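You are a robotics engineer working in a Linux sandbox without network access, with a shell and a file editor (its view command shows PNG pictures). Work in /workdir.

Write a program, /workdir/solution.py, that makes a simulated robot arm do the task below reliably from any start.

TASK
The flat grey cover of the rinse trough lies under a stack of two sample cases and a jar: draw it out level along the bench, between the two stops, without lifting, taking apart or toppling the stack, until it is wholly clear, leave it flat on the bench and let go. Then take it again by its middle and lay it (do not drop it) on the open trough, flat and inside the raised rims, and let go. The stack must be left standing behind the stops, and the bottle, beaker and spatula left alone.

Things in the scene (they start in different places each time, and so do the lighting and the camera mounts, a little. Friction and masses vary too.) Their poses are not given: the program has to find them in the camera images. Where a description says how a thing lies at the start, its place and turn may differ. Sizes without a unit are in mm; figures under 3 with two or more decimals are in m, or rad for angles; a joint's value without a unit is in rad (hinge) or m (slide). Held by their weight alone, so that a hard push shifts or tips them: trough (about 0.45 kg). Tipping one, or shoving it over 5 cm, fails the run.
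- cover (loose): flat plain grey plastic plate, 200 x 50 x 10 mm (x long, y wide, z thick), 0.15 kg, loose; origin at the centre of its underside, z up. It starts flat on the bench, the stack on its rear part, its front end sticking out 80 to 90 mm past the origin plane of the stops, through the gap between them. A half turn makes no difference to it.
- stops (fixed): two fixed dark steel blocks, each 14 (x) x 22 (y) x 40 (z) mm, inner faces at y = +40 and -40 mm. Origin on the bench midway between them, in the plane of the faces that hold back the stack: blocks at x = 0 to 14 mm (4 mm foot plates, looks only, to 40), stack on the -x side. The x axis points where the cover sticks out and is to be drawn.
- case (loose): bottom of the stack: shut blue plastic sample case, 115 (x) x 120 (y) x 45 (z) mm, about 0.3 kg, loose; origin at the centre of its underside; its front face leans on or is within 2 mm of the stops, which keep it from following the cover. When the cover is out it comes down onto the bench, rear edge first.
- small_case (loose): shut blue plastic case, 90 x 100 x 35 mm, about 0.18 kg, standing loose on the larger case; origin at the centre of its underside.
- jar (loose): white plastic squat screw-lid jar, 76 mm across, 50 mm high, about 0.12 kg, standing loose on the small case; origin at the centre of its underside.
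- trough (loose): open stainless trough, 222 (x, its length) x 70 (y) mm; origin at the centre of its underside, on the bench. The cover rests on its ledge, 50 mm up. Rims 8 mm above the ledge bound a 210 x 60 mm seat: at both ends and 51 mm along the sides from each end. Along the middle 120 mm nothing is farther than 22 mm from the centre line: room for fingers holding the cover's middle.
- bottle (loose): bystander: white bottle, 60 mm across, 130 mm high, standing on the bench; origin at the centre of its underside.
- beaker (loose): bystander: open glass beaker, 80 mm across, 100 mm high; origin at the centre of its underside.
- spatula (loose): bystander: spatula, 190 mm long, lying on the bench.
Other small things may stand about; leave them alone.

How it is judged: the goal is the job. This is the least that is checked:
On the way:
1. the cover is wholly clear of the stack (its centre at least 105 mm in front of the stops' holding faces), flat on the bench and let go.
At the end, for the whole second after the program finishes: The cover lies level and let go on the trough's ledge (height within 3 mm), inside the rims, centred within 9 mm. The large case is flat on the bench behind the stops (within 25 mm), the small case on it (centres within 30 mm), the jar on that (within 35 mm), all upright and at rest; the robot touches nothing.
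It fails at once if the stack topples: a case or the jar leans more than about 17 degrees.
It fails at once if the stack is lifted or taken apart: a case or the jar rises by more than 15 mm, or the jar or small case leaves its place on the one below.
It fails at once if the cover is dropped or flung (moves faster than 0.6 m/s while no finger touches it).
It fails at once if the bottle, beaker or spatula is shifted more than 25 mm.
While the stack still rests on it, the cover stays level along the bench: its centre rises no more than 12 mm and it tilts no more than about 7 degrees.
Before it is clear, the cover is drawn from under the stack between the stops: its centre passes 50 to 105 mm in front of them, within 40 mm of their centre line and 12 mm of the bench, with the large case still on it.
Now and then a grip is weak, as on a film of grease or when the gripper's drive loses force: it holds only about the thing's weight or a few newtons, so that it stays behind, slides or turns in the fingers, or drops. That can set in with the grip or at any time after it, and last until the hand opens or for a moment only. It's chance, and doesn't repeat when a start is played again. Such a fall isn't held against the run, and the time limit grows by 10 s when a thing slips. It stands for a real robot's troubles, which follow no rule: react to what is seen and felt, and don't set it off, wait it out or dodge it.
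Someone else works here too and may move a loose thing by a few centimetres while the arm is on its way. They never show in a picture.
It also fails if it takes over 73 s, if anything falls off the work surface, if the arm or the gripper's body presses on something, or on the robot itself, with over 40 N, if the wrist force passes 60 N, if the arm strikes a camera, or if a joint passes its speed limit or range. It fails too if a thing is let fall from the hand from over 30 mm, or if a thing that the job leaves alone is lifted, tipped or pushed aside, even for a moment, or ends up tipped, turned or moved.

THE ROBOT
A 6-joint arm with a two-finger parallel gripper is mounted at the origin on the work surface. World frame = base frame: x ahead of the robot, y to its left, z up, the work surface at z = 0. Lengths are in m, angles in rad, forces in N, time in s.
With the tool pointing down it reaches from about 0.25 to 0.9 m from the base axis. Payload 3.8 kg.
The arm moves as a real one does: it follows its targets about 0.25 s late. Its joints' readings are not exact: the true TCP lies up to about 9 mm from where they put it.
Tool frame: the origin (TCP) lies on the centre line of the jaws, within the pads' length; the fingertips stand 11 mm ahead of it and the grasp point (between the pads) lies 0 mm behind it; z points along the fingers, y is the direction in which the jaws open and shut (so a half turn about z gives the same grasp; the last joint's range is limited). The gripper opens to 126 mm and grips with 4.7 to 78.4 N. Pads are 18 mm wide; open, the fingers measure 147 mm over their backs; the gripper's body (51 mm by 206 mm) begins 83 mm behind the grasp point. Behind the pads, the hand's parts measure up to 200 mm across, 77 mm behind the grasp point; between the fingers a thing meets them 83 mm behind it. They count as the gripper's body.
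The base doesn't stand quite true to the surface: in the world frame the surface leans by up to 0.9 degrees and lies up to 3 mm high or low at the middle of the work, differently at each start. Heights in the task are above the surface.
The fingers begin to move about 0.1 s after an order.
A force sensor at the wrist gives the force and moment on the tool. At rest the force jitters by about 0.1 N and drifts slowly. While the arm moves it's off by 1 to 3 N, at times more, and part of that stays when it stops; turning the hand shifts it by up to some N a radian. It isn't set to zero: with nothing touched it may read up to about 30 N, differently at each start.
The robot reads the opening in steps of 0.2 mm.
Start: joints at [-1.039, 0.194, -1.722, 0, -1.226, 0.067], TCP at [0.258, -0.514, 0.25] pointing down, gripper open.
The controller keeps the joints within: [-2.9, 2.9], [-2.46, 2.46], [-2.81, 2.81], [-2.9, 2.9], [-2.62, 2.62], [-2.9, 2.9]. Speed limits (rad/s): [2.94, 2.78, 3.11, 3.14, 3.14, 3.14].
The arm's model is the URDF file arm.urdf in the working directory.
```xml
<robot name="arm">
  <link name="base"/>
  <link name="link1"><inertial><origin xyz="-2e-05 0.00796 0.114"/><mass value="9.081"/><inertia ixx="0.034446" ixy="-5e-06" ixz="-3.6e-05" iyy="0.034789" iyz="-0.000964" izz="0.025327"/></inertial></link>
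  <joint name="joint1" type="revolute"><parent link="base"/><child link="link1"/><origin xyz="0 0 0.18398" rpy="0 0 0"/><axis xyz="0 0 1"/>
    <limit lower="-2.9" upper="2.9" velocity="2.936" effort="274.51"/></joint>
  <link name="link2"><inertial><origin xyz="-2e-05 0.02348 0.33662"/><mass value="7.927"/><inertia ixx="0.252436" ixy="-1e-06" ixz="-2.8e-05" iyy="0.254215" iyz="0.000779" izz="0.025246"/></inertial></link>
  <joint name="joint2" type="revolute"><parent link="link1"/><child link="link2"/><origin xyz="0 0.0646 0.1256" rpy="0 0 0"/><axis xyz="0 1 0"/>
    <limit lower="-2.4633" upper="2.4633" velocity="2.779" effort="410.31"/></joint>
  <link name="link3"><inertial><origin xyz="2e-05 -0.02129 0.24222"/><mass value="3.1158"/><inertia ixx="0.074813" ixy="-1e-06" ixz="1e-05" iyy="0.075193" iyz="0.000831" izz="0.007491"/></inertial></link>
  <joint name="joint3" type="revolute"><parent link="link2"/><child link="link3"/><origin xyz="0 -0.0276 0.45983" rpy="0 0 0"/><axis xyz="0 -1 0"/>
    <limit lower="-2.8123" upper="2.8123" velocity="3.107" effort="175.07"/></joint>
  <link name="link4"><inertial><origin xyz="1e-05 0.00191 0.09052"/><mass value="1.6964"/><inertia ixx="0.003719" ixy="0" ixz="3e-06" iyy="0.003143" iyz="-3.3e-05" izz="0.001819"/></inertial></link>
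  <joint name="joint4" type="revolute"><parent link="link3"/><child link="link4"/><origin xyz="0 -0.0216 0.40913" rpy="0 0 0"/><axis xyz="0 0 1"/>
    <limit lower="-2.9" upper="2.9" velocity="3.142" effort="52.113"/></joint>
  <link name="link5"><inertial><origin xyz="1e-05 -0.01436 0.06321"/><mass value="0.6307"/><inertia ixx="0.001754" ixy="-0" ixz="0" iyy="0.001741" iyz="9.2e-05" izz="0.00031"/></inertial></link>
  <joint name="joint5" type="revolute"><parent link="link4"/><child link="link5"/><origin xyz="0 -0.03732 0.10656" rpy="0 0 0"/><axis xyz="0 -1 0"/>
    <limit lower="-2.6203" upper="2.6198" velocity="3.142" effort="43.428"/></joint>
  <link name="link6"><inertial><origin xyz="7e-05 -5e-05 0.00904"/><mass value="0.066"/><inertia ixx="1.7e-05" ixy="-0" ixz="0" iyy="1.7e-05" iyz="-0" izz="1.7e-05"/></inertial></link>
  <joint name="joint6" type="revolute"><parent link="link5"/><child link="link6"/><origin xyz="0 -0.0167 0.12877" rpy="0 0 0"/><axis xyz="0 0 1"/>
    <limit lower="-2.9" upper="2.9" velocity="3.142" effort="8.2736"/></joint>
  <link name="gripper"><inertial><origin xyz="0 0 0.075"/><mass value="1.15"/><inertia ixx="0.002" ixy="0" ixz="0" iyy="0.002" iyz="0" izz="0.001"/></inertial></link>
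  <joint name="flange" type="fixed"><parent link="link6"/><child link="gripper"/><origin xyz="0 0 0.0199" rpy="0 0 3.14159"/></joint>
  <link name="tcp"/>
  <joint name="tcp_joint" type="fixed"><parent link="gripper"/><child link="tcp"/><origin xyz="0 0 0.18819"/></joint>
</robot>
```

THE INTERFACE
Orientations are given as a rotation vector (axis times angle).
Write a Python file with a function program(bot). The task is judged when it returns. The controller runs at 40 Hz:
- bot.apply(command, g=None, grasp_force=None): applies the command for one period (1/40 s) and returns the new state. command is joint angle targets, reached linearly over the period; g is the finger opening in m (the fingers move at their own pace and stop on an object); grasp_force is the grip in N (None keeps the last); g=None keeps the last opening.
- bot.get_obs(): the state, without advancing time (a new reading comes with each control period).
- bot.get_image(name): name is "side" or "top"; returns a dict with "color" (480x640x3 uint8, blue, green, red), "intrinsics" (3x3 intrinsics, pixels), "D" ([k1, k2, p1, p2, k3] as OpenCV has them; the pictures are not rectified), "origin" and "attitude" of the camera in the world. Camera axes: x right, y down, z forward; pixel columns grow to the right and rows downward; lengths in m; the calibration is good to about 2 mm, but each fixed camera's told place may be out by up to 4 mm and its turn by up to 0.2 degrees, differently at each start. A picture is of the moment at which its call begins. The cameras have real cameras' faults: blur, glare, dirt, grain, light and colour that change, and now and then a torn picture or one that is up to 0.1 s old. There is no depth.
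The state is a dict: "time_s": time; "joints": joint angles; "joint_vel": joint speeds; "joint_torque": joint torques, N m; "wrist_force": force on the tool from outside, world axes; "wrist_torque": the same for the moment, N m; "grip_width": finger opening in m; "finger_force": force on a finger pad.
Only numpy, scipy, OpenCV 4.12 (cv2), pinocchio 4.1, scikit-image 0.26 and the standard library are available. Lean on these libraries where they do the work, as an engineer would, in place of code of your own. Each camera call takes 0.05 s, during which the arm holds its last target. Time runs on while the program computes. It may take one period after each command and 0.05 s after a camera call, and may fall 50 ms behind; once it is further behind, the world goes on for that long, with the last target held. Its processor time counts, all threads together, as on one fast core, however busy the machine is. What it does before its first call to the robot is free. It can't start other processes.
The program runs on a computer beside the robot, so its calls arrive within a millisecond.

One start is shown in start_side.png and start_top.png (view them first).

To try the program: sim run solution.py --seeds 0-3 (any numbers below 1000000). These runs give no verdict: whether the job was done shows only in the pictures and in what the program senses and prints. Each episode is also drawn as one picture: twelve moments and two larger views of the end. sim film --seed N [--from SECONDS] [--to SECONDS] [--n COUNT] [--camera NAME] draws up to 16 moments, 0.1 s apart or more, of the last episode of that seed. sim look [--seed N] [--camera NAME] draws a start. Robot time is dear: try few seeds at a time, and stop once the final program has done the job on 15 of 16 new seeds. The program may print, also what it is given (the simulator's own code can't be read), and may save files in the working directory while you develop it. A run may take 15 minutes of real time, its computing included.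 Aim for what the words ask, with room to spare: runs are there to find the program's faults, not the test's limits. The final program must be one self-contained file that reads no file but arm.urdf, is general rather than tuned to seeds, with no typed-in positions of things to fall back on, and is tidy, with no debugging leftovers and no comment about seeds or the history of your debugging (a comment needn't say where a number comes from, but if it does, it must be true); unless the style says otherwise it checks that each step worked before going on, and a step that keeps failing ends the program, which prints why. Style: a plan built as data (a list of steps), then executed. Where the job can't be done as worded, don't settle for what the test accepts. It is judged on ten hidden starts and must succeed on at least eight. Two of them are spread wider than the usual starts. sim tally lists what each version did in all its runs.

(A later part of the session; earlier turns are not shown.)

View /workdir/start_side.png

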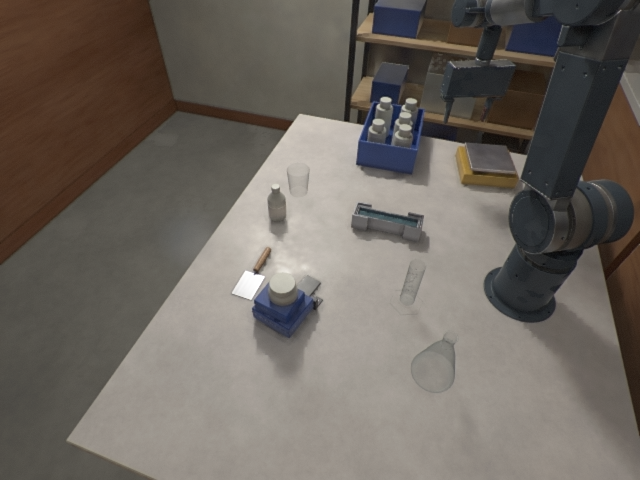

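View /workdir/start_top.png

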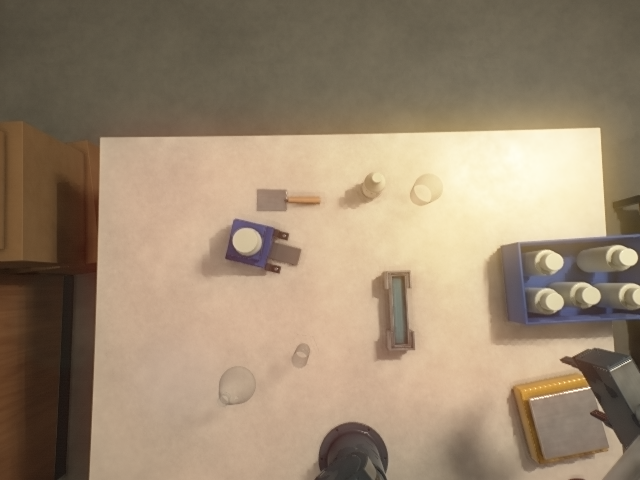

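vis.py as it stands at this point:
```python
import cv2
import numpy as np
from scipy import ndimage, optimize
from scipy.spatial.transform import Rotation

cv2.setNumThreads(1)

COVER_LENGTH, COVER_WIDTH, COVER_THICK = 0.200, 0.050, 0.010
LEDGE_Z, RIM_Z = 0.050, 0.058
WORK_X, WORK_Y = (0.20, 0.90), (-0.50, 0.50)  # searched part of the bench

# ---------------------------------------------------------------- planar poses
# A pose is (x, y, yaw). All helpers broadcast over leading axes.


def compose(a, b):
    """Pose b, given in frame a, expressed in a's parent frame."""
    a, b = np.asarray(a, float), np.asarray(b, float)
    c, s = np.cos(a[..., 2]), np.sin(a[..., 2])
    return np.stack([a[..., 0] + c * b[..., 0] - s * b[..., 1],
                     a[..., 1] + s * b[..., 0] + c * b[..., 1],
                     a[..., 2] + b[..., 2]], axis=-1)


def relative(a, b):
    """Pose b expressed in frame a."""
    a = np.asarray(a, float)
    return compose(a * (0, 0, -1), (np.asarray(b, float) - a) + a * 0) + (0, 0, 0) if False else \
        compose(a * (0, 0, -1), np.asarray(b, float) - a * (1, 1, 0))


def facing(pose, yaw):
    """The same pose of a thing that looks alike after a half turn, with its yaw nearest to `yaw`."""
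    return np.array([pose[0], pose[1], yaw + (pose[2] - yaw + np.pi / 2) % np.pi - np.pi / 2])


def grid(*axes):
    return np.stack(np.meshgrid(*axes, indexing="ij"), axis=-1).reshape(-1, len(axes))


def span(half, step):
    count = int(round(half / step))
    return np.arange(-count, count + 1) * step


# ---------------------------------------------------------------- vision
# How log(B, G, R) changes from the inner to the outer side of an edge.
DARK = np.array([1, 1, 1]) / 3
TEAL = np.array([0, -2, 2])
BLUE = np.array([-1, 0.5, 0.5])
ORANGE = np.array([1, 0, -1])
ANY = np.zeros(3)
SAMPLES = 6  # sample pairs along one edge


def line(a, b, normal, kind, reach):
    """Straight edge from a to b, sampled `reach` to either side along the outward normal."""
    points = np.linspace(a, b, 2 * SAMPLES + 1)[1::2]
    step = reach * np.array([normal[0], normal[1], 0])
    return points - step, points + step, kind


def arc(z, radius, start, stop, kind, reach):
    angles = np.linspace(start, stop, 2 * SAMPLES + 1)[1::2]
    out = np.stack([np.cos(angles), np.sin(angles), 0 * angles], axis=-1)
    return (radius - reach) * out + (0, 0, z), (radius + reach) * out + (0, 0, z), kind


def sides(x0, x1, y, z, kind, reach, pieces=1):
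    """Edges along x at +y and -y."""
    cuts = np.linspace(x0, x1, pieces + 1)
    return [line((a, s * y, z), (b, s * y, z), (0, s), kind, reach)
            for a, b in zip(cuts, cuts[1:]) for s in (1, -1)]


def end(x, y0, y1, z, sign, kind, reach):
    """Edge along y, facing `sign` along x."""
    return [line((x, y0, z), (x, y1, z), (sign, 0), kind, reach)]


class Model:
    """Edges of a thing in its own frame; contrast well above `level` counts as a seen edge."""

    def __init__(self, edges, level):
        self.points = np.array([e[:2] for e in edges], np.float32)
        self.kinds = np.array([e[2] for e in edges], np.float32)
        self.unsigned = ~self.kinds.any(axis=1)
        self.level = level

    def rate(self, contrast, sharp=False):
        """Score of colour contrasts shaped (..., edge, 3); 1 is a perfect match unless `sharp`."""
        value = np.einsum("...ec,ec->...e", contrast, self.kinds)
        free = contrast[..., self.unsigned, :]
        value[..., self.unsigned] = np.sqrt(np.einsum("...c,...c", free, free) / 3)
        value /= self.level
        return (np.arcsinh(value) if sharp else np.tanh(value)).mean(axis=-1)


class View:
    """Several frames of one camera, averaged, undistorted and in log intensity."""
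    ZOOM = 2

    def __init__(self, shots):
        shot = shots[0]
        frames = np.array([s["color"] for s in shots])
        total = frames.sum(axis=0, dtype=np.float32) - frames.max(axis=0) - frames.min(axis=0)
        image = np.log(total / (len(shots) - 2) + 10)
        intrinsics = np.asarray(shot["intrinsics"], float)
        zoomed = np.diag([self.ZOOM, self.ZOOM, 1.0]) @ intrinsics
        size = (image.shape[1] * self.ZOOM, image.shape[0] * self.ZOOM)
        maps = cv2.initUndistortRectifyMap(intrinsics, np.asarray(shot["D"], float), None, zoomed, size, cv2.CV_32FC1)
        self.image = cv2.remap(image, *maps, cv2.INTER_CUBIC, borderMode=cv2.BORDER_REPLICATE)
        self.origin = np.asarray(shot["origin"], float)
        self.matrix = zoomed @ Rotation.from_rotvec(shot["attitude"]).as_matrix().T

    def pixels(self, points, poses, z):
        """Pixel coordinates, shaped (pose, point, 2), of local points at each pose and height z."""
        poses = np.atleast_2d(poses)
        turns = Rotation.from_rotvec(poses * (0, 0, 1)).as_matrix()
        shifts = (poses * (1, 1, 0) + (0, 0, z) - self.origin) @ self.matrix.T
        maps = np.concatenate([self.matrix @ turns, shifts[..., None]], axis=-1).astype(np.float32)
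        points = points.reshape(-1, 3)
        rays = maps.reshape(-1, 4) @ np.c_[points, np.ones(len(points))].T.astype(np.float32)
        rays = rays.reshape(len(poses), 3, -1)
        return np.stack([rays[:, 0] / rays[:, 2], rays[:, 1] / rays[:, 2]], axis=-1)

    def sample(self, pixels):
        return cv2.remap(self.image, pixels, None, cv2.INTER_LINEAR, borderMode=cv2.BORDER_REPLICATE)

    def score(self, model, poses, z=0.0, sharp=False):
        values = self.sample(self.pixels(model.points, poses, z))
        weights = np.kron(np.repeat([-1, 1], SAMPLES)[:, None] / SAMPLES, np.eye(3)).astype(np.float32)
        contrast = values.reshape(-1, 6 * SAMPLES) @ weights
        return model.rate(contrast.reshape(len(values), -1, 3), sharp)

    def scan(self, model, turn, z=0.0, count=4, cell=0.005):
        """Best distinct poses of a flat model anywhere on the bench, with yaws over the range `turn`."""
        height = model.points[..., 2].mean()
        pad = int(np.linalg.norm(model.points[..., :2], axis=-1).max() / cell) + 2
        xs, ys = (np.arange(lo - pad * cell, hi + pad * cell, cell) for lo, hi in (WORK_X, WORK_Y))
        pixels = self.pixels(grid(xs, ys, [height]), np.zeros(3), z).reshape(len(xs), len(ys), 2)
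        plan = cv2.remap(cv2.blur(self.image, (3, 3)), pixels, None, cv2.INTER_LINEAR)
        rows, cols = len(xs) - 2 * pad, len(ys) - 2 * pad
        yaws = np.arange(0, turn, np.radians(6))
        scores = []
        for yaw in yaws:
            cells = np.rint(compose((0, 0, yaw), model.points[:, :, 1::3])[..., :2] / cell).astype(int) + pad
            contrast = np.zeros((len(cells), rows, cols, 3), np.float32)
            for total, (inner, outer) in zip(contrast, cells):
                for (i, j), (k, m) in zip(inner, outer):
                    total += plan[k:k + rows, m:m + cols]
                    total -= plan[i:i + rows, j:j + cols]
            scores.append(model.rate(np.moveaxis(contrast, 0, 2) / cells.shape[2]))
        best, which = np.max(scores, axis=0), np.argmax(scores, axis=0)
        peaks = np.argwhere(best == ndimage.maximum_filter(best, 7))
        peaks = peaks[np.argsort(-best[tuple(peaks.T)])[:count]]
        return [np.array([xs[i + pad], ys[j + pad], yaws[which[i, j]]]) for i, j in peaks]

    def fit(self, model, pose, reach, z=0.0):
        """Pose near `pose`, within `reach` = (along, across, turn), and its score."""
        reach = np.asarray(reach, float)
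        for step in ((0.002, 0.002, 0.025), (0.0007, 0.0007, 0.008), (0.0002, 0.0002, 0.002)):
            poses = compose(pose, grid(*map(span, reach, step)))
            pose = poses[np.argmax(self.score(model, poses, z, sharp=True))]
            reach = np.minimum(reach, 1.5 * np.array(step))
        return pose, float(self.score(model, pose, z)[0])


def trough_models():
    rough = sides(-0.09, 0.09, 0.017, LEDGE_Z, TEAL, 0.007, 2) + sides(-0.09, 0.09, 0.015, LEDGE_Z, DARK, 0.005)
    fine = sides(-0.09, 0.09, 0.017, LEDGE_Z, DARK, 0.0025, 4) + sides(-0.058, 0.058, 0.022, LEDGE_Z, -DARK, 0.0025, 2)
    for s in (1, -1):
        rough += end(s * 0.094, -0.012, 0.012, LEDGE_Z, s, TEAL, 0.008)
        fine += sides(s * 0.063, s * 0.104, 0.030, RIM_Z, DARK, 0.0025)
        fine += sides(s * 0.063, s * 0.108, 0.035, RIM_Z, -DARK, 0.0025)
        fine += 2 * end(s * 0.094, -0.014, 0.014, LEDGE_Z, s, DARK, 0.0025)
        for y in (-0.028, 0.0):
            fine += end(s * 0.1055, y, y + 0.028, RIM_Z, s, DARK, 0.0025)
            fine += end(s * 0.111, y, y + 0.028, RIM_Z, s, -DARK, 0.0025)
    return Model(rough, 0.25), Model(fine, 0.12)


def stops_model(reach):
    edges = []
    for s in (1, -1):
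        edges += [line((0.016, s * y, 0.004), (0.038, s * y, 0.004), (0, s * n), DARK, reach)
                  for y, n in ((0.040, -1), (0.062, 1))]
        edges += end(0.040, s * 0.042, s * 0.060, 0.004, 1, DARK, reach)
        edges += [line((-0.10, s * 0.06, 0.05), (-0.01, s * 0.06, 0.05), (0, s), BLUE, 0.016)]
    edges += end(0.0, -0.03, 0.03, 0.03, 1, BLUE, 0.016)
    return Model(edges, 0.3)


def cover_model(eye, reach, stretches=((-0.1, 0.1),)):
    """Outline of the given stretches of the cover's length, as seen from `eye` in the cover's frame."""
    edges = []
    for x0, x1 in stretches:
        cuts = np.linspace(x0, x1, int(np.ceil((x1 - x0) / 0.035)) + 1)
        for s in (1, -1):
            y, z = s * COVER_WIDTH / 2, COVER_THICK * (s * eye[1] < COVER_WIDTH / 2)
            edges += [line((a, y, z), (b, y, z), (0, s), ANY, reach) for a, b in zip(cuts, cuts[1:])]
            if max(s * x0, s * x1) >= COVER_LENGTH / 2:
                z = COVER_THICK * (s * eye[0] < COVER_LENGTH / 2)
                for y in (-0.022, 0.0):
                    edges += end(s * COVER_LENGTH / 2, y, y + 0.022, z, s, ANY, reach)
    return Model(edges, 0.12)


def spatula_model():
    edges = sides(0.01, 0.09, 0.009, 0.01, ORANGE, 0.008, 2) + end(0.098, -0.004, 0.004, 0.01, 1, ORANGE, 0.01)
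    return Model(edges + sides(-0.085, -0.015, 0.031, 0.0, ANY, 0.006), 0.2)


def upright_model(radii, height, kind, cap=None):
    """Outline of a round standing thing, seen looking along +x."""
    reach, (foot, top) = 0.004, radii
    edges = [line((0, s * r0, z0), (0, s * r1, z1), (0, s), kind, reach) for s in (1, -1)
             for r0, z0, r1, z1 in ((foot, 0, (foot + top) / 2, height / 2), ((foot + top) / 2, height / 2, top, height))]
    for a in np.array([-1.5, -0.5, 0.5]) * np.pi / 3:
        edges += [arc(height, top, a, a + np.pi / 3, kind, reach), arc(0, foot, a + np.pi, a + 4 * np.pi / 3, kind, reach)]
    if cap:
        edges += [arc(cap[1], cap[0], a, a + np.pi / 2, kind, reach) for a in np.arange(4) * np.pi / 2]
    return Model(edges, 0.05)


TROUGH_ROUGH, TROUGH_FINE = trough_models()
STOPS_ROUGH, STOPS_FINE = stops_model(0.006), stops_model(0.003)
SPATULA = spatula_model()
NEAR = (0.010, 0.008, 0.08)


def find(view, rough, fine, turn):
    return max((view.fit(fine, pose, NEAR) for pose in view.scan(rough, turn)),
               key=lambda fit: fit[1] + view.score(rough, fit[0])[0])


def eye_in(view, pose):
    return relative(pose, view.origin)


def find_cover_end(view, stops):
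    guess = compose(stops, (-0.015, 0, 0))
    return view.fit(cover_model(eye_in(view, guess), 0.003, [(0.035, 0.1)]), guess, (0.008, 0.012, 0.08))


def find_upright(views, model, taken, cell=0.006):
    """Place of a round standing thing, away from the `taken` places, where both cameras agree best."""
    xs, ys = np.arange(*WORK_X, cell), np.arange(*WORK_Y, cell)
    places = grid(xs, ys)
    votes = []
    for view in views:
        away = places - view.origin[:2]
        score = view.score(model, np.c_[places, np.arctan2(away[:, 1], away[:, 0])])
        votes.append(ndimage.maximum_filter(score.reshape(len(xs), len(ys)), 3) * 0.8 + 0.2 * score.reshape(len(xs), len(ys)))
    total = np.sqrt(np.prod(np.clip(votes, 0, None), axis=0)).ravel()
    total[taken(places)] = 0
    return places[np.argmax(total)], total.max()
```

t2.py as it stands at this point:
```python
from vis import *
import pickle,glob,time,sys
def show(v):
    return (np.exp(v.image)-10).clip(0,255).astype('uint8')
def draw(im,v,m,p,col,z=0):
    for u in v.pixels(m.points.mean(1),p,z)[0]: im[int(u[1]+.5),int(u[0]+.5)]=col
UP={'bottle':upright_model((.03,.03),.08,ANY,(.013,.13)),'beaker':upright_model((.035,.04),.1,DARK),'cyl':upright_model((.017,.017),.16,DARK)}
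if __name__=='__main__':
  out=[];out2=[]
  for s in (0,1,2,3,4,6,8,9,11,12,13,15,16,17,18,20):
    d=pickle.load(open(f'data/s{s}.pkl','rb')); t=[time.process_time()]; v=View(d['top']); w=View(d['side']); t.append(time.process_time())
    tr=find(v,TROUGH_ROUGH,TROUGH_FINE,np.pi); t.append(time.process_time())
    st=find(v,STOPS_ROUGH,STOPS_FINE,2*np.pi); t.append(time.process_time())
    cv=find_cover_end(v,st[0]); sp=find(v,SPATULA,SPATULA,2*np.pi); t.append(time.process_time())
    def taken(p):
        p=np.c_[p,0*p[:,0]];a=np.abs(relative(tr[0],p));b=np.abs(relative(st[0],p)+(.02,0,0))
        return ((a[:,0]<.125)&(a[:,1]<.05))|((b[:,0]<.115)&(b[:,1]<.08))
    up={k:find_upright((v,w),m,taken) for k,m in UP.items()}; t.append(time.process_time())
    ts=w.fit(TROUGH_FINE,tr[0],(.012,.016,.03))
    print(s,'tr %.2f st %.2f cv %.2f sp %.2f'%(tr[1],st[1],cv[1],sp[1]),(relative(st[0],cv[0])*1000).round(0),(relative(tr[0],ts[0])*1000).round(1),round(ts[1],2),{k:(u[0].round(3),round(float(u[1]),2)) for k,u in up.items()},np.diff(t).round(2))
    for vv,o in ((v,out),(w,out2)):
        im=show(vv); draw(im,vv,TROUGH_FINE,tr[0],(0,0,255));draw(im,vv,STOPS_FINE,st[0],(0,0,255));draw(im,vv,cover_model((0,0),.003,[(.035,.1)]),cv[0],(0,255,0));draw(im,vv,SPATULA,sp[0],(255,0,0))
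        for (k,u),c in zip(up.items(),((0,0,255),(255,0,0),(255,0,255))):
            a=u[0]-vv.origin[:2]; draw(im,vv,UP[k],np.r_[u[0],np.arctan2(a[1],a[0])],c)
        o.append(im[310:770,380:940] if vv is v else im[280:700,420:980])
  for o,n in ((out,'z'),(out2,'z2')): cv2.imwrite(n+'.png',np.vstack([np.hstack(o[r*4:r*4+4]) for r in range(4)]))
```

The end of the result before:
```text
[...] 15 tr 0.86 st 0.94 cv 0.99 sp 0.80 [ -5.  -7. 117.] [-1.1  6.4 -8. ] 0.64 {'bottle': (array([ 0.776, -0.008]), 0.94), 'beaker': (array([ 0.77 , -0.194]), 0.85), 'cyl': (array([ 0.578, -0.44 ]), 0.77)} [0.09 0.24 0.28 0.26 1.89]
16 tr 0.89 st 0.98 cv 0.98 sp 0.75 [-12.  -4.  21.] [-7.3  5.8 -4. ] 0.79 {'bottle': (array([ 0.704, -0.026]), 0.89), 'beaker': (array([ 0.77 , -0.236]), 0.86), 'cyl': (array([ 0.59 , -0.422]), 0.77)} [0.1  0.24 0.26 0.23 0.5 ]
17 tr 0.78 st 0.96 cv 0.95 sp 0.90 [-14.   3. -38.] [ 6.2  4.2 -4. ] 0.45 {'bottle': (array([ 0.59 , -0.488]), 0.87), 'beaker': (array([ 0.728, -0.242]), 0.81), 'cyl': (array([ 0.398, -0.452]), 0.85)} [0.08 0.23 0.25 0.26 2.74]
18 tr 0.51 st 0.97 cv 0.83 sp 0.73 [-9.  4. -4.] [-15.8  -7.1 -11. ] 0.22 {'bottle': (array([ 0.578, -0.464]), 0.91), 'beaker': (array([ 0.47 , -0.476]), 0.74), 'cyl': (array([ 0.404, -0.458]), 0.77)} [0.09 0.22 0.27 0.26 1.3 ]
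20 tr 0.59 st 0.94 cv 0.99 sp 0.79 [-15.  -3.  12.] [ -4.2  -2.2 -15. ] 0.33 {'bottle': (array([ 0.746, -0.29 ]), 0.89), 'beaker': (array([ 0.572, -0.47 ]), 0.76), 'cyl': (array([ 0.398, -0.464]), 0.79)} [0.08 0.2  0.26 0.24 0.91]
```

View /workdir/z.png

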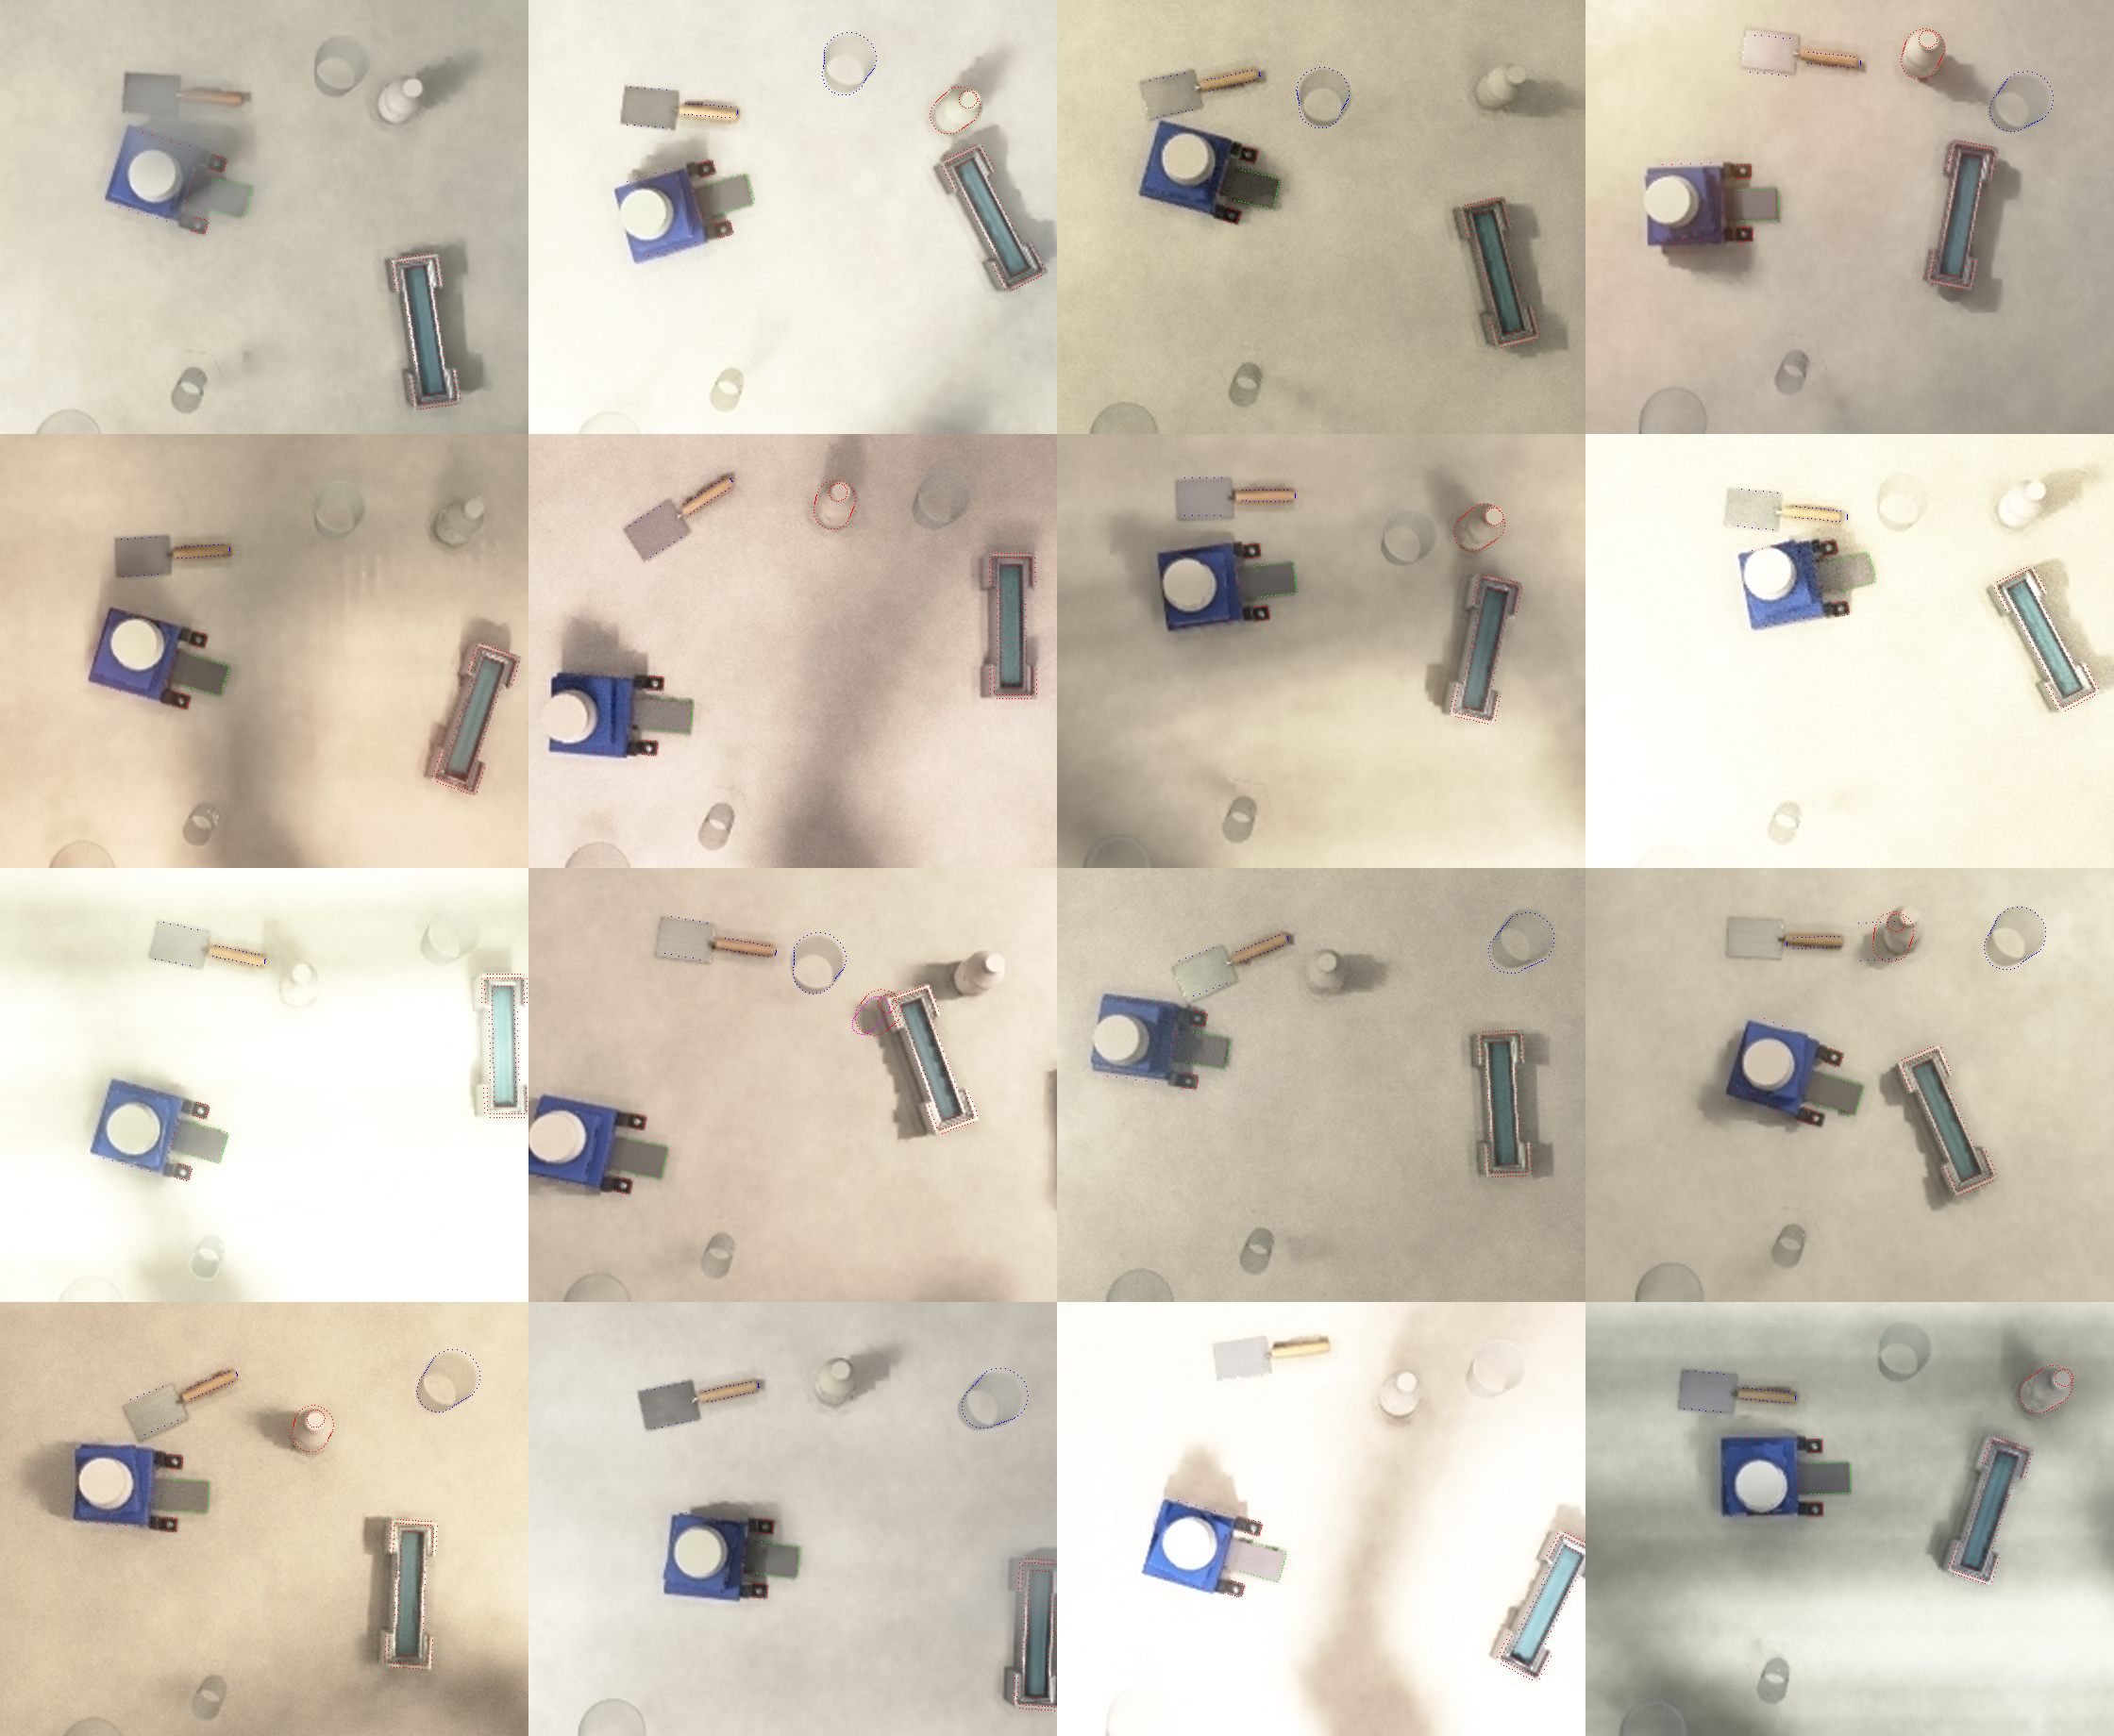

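```bash
cd /workdir; python3 - <<'E'
import re
s=open('vis.py').read()
a=s.index('    return compose(a * (0, 0, -1), (np.asarray'); b=s.index('def facing')
s=s[:a]+'    return compose(a * (0, 0, -1), np.asarray(b, float) - a * (1, 1, 0))\n\n\n'+s[b:]
s=s.replace('''        edges += [line((-0.10, s * 0.06, 0.05), (-0.01, s * 0.06, 0.05), (0, s), BLUE, 0.016)]
    edges += end(0.0, -0.03, 0.03, 0.03, 1, BLUE, 0.016)
    return Model(edges, 0.3)''','''    return edges''').replace('def stops_model(reach)','def plate_edges(reach)')
s=s.replace('''STOPS_ROUGH, STOPS_FINE = stops_model(0.006), stops_model(0.003)''','''STOPS_ROUGH = Model(plate_edges(0.007) + sides(-0.10, -0.01, 0.06, 0.05, BLUE, 0.016)
                    + end(0.0, -0.03, 0.03, 0.03, 1, BLUE, 0.016), 0.5)
STOPS_FINE = Model(plate_edges(0.003), 0.3)''')
s=s.replace("NEAR = (0.010, 0.008, 0.08)","NEAR = (0.010, 0.008, 0.15)")
s=s.replace("sides(0.01, 0.09, 0.009, 0.01, ORANGE, 0.008, 2) + end(0.098, -0.004, 0.004, 0.01, 1, ORANGE, 0.01)","sides(0.01, 0.09, 0.009, 0.01, ORANGE, 0.008, 2) + end(0.098, -0.004, 0.004, 0.01, 1, ORANGE, 0.01)\n    edges += end(-0.092, -0.025, 0.025, 0.0, -1, ANY, 0.008) + end(-0.008, -0.028, -0.012, 0.0, 1, ANY, 0.008) + end(-0.008, 0.012, 0.028, 0.0, 1, ANY, 0.008)")
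a=s.index('def upright_model'); b=s.index('TROUGH_ROUGH, TROUGH_FINE =')
s=s[:a]+'''def outline(foot, top, height, cap=None):
    """Short strokes (point pairs) along the outline of a round standing thing, seen looking along +x."""
    def ring(radius, z, start, stop, count):
        angles = np.linspace(start, stop, count + 1) * np.pi
        return np.stack([radius * np.cos(angles), radius * np.sin(angles), z + 0 * angles], axis=-1)

    lines = [np.linspace((0, s * foot, 0), (0, s * top, height), 7) for s in (1, -1)]
    lines += [ring(foot, 0, 0.5, 1.5, 8), ring(top, height, -0.5, 0.5, 8)]
    if cap:
        lines.append(ring(*cap, 0, 2, 12))
    return np.concatenate([np.stack([p[:-1], p[1:]], axis=1) for p in lines])


'''+s[b:]
s=s.replace('''    def scan(self''','''    def grain(self):
        """Edge direction as (cos, sin) of twice its angle, faded where the edge is lost in noise."""
        smooth = cv2.GaussianBlur(self.image, (0, 0), 1.5)
        gx, gy = (cv2.Sobel(smooth, cv2.CV_32F, *d) for d in ((1, 0), (0, 1)))
        xx, yy, xy = (cv2.transform(p, np.ones((1, 3))) for p in (gx * gx, gy * gy, gx * gy))
        energy = xx + yy
        floor = 4 * np.median(energy[::8, ::8]) + 1e-3
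        return cv2.merge([yy - xx, -2 * xy]) / (cv2.blur(energy, (7, 7)) + energy + floor)[..., None]

    def agreement(self, grain, strokes, places):
        """How well edge directions follow the outline of a round standing thing at each place."""
        away = places - self.origin[:2]
        pixels = self.pixels(strokes, np.c_[places, np.arctan2(away[:, 1], away[:, 0])], 0.0)
        first, second = pixels[:, 0::2], pixels[:, 1::2]
        seen = cv2.remap(grain, (first + second) / 2, None, cv2.INTER_LINEAR).view(np.complex64)[..., 0]
        along = (second - first).view(np.complex64)[..., 0]
        return (seen * along.conj() ** 2).real.sum(axis=1) / (np.abs(along) ** 2).sum(axis=1) if False else (seen * along.conj() / along).real.mean(axis=1)

    def scan(self''')
a=s.index('def find_upright')
s=s[:a]+'''def find_upright(views, grains, strokes, cell=0.005):
    """Place of a round standing thing on which both cameras agree best, and its score."""
    xs, ys = np.arange(*WORK_X, cell), np.arange(*WORK_Y, cell)
    places = grid(xs, ys)
    top, side = (v.agreement(g, strokes, places).reshape(len(xs), len(ys)) for v, g in zip(views, grains))
    total = (top + ndimage.maximum_filter(side, 5)).ravel()
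    k=np.argmax(total); far=np.linalg.norm(places-places[k],axis=1)>.03
    return places[np.argmax(total)], total.max(), total[far].max()
'''
open('vis.py','w').write(s)
t=open('t2.py').read()
t=re.sub(r"UP=.*","UP={'bottle':outline(.03,.03,.08,(.013,.13)),'beaker':outline(.035,.04,.1),'cyl':outline(.017,.017,.16)}",t)
t=t.replace("up={k:find_upright((v,w),m,taken)","gr=[v.grain(),w.grain()];up={k:find_upright((v,w),gr,m)").replace("round(float(u[1]),2))","round(float(u[1]),2),round(float(u[2]),2))")
t=t.replace("v.pixels(m.points.mean(1),p,z)","v.pixels(m.points.mean(1) if hasattr(m,'points') else m,p,z)").replace("(relative(tr[0],ts[0])*1000).round(1),round(ts[1],2),","")
open('t2.py','w').write(t)
E
export OMP_NUM_THREADS=1 OPENBLAS_NUM_THREADS=1; python3 t2.py | sed 's/array//g'
```

View /workdir/z2.png

```text
0 tr 0.88 st 0.71 cv 0.64 sp 0.61 [ -6.  -4. 119.] {'bottle': (([ 0.735, -0.18 ]), 0.65, 0.45), 'beaker': (([ 0.785, -0.085]), 0.81, 0.63), 'cyl': (([0.31 , 0.145]), 0.72, 0.47)} [0.33 0.44 0.22 0.41 1.69]
1 tr 0.82 st 0.96 cv 0.94 sp 0.86 [-13.  -4.  42.] {'bottle': (([ 0.715, -0.215]), 0.6, 0.5), 'beaker': (([ 0.79 , -0.045]), 1.03, 0.5), 'cyl': (([0.3  , 0.145]), 0.7, 0.51)} [0.07 0.21 0.28 0.47 0.81]
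2 tr 0.77 st 1.00 cv 0.99 sp 0.82 [-12.  -3.  43.] {'bottle': (([0.73, 0.03]), 0.46, 0.43), 'beaker': (([0.74, 0.03]), 0.92, 0.66), 'cyl': (([0.31 , 0.135]), 0.71, 0.42)} [0.08 0.2  0.23 0.4  0.87]
3 tr 0.83 st 0.97 cv 0.81 sp 0.76 [-16.  -6.  24.] {'bottle': (([ 0.79, -0.05]), 0.72, 0.41), 'beaker': (([ 0.71 , -0.195]), 0.76, 0.56), 'cyl': (([0.305, 0.14 ]), 0.61, 0.4)} [0.07 0.23 0.25 0.46 0.53]
4 tr 0.45 st 0.99 cv 0.99 sp 0.89 [-13.  -1. -11.] {'bottle': (([ 0.77 , -0.255]), 0.66, 0.35), 'beaker': (([ 0.78, -0.06]), 0.66, 0.61), 'cyl': (([0.51, 0.25]), 0.47, 0.44)} [0.09 0.22 0.25 0.34 0.53]
6 tr 0.54 st 1.00 cv 0.98 sp 0.83 [-9.  4. -8.] {'bottle': (([ 0.79 , -0.035]), 0.72, 0.4), 'beaker': (([ 0.79, -0.19]), 0.73, 0.58), 'cyl': (([0.3  , 0.135]), 0.68, 0.46)} [0.08 0.21 0.23 0.34 0.55]
8 tr 0.54 st 0.99 cv 0.98 sp 0.69 [-10.   1. -20.] {'bottle': (([ 0.755, -0.22 ]), 0.65, 0.4), 'beaker': (([ 0.725, -0.1  ]), 0.61, 0.57), 'cyl': (([0.305, 0.135]), 0.75, 0.45)} [0.07 0.19 0.22 0.34 0.7 ]
9 tr 0.83 st 0.99 cv 0.84 sp 0.64 [-9. -3. 93.] {'bottle': (([ 0.785, -0.235]), 0.57, 0.4), 'beaker': (([ 0.785, -0.045]), 0.73, 0.55), 'cyl': (([0.31 , 0.145]), 0.74, 0.39)} [0.09 0.23 0.28 0.38 0.55]
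11 tr 0.48 st 0.95 cv 0.98 sp 0.64 [-19.   5. -16.] {'bottle': (([0.71, 0.  ]), 0.55, 0.37), 'beaker': (([0.485, 0.245]), 0.64, 0.55), 'cyl': (([0.3 , 0.14]), 0.53, 0.47)} [0.07 0.19 0.26 0.34 0.71]
12 tr 0.95 st 1.00 cv 0.99 sp 0.66 [-16.  -3.  -1.] {'bottle': (([ 0.73, -0.26]), 0.74, 0.44), 'beaker': (([0.735, 0.   ]), 0.97, 0.63), 'cyl': (([0.305, 0.14 ]), 0.75, 0.38)} [0.07 0.23 0.21 0.32 0.45]
13 tr 0.82 st 0.92 cv 0.94 sp 0.63 [-16.   6. -55.] {'bottle': (([0.725, 0.035]), 0.61, 0.43), 'beaker': (([ 0.77, -0.27]), 0.94, 0.64), 'cyl': (([0.305, 0.14 ]), 0.71, 0.44)} [0.07 0.19 0.22 0.35 0.44]
15 tr 0.86 st 0.99 cv 0.99 sp 0.71 [-13.  -5.   4.] {'bottle': (([ 0.785, -0.025]), 0.72, 0.46), 'beaker': (([ 0.775, -0.195]), 1.03, 0.56), 'cyl': (([0.305, 0.145]), 0.86, 0.56)} [0.07 0.21 0.23 0.36 0.68]
16 tr 0.89 st 0.99 cv 0.98 sp 0.69 [-12.  -4.  17.] {'bottle': (([ 0.7  , -0.025]), 0.71, 0.42), 'beaker': (([ 0.765, -0.23 ]), 1.05, 0.59), 'cyl': (([0.3  , 0.135]), 0.65, 0.41)} [0.07 0.21 0.24 0.37 0.58]
17 tr 0.78 st 0.99 cv 0.95 sp 0.92 [-14.   3. -37.] {'bottle': (([ 0.755, -0.005]), 0.63, 0.41), 'beaker': (([ 0.725, -0.235]), 0.88, 0.63), 'cyl': (([ 0.585, -0.455]), 0.45, 0.42)} [0.07 0.19 0.23 0.37 0.47]
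18 tr 0.51 st 0.98 cv 0.83 sp 0.65 [-9.  4. -6.] {'bottle': (([ 0.73 , -0.065]), 0.64, 0.36), 'beaker': (([0.49 , 0.245]), 0.61, 0.57), 'cyl': (([ 0.62, -0.46]), 0.46, 0.45)} [0.07 0.23 0.23 0.34 0.58]
20 tr 0.59 st 0.99 cv 0.99 sp 0.73 [-15.  -3.  16.] {'bottle': (([ 0.74 , -0.285]), 0.74, 0.41), 'beaker': (([ 0.8 , -0.06]), 0.84, 0.54), 'cyl': (([0.305, 0.135]), 0.71, 0.43)} [0.08 0.22 0.27 0.36 0.57]
```

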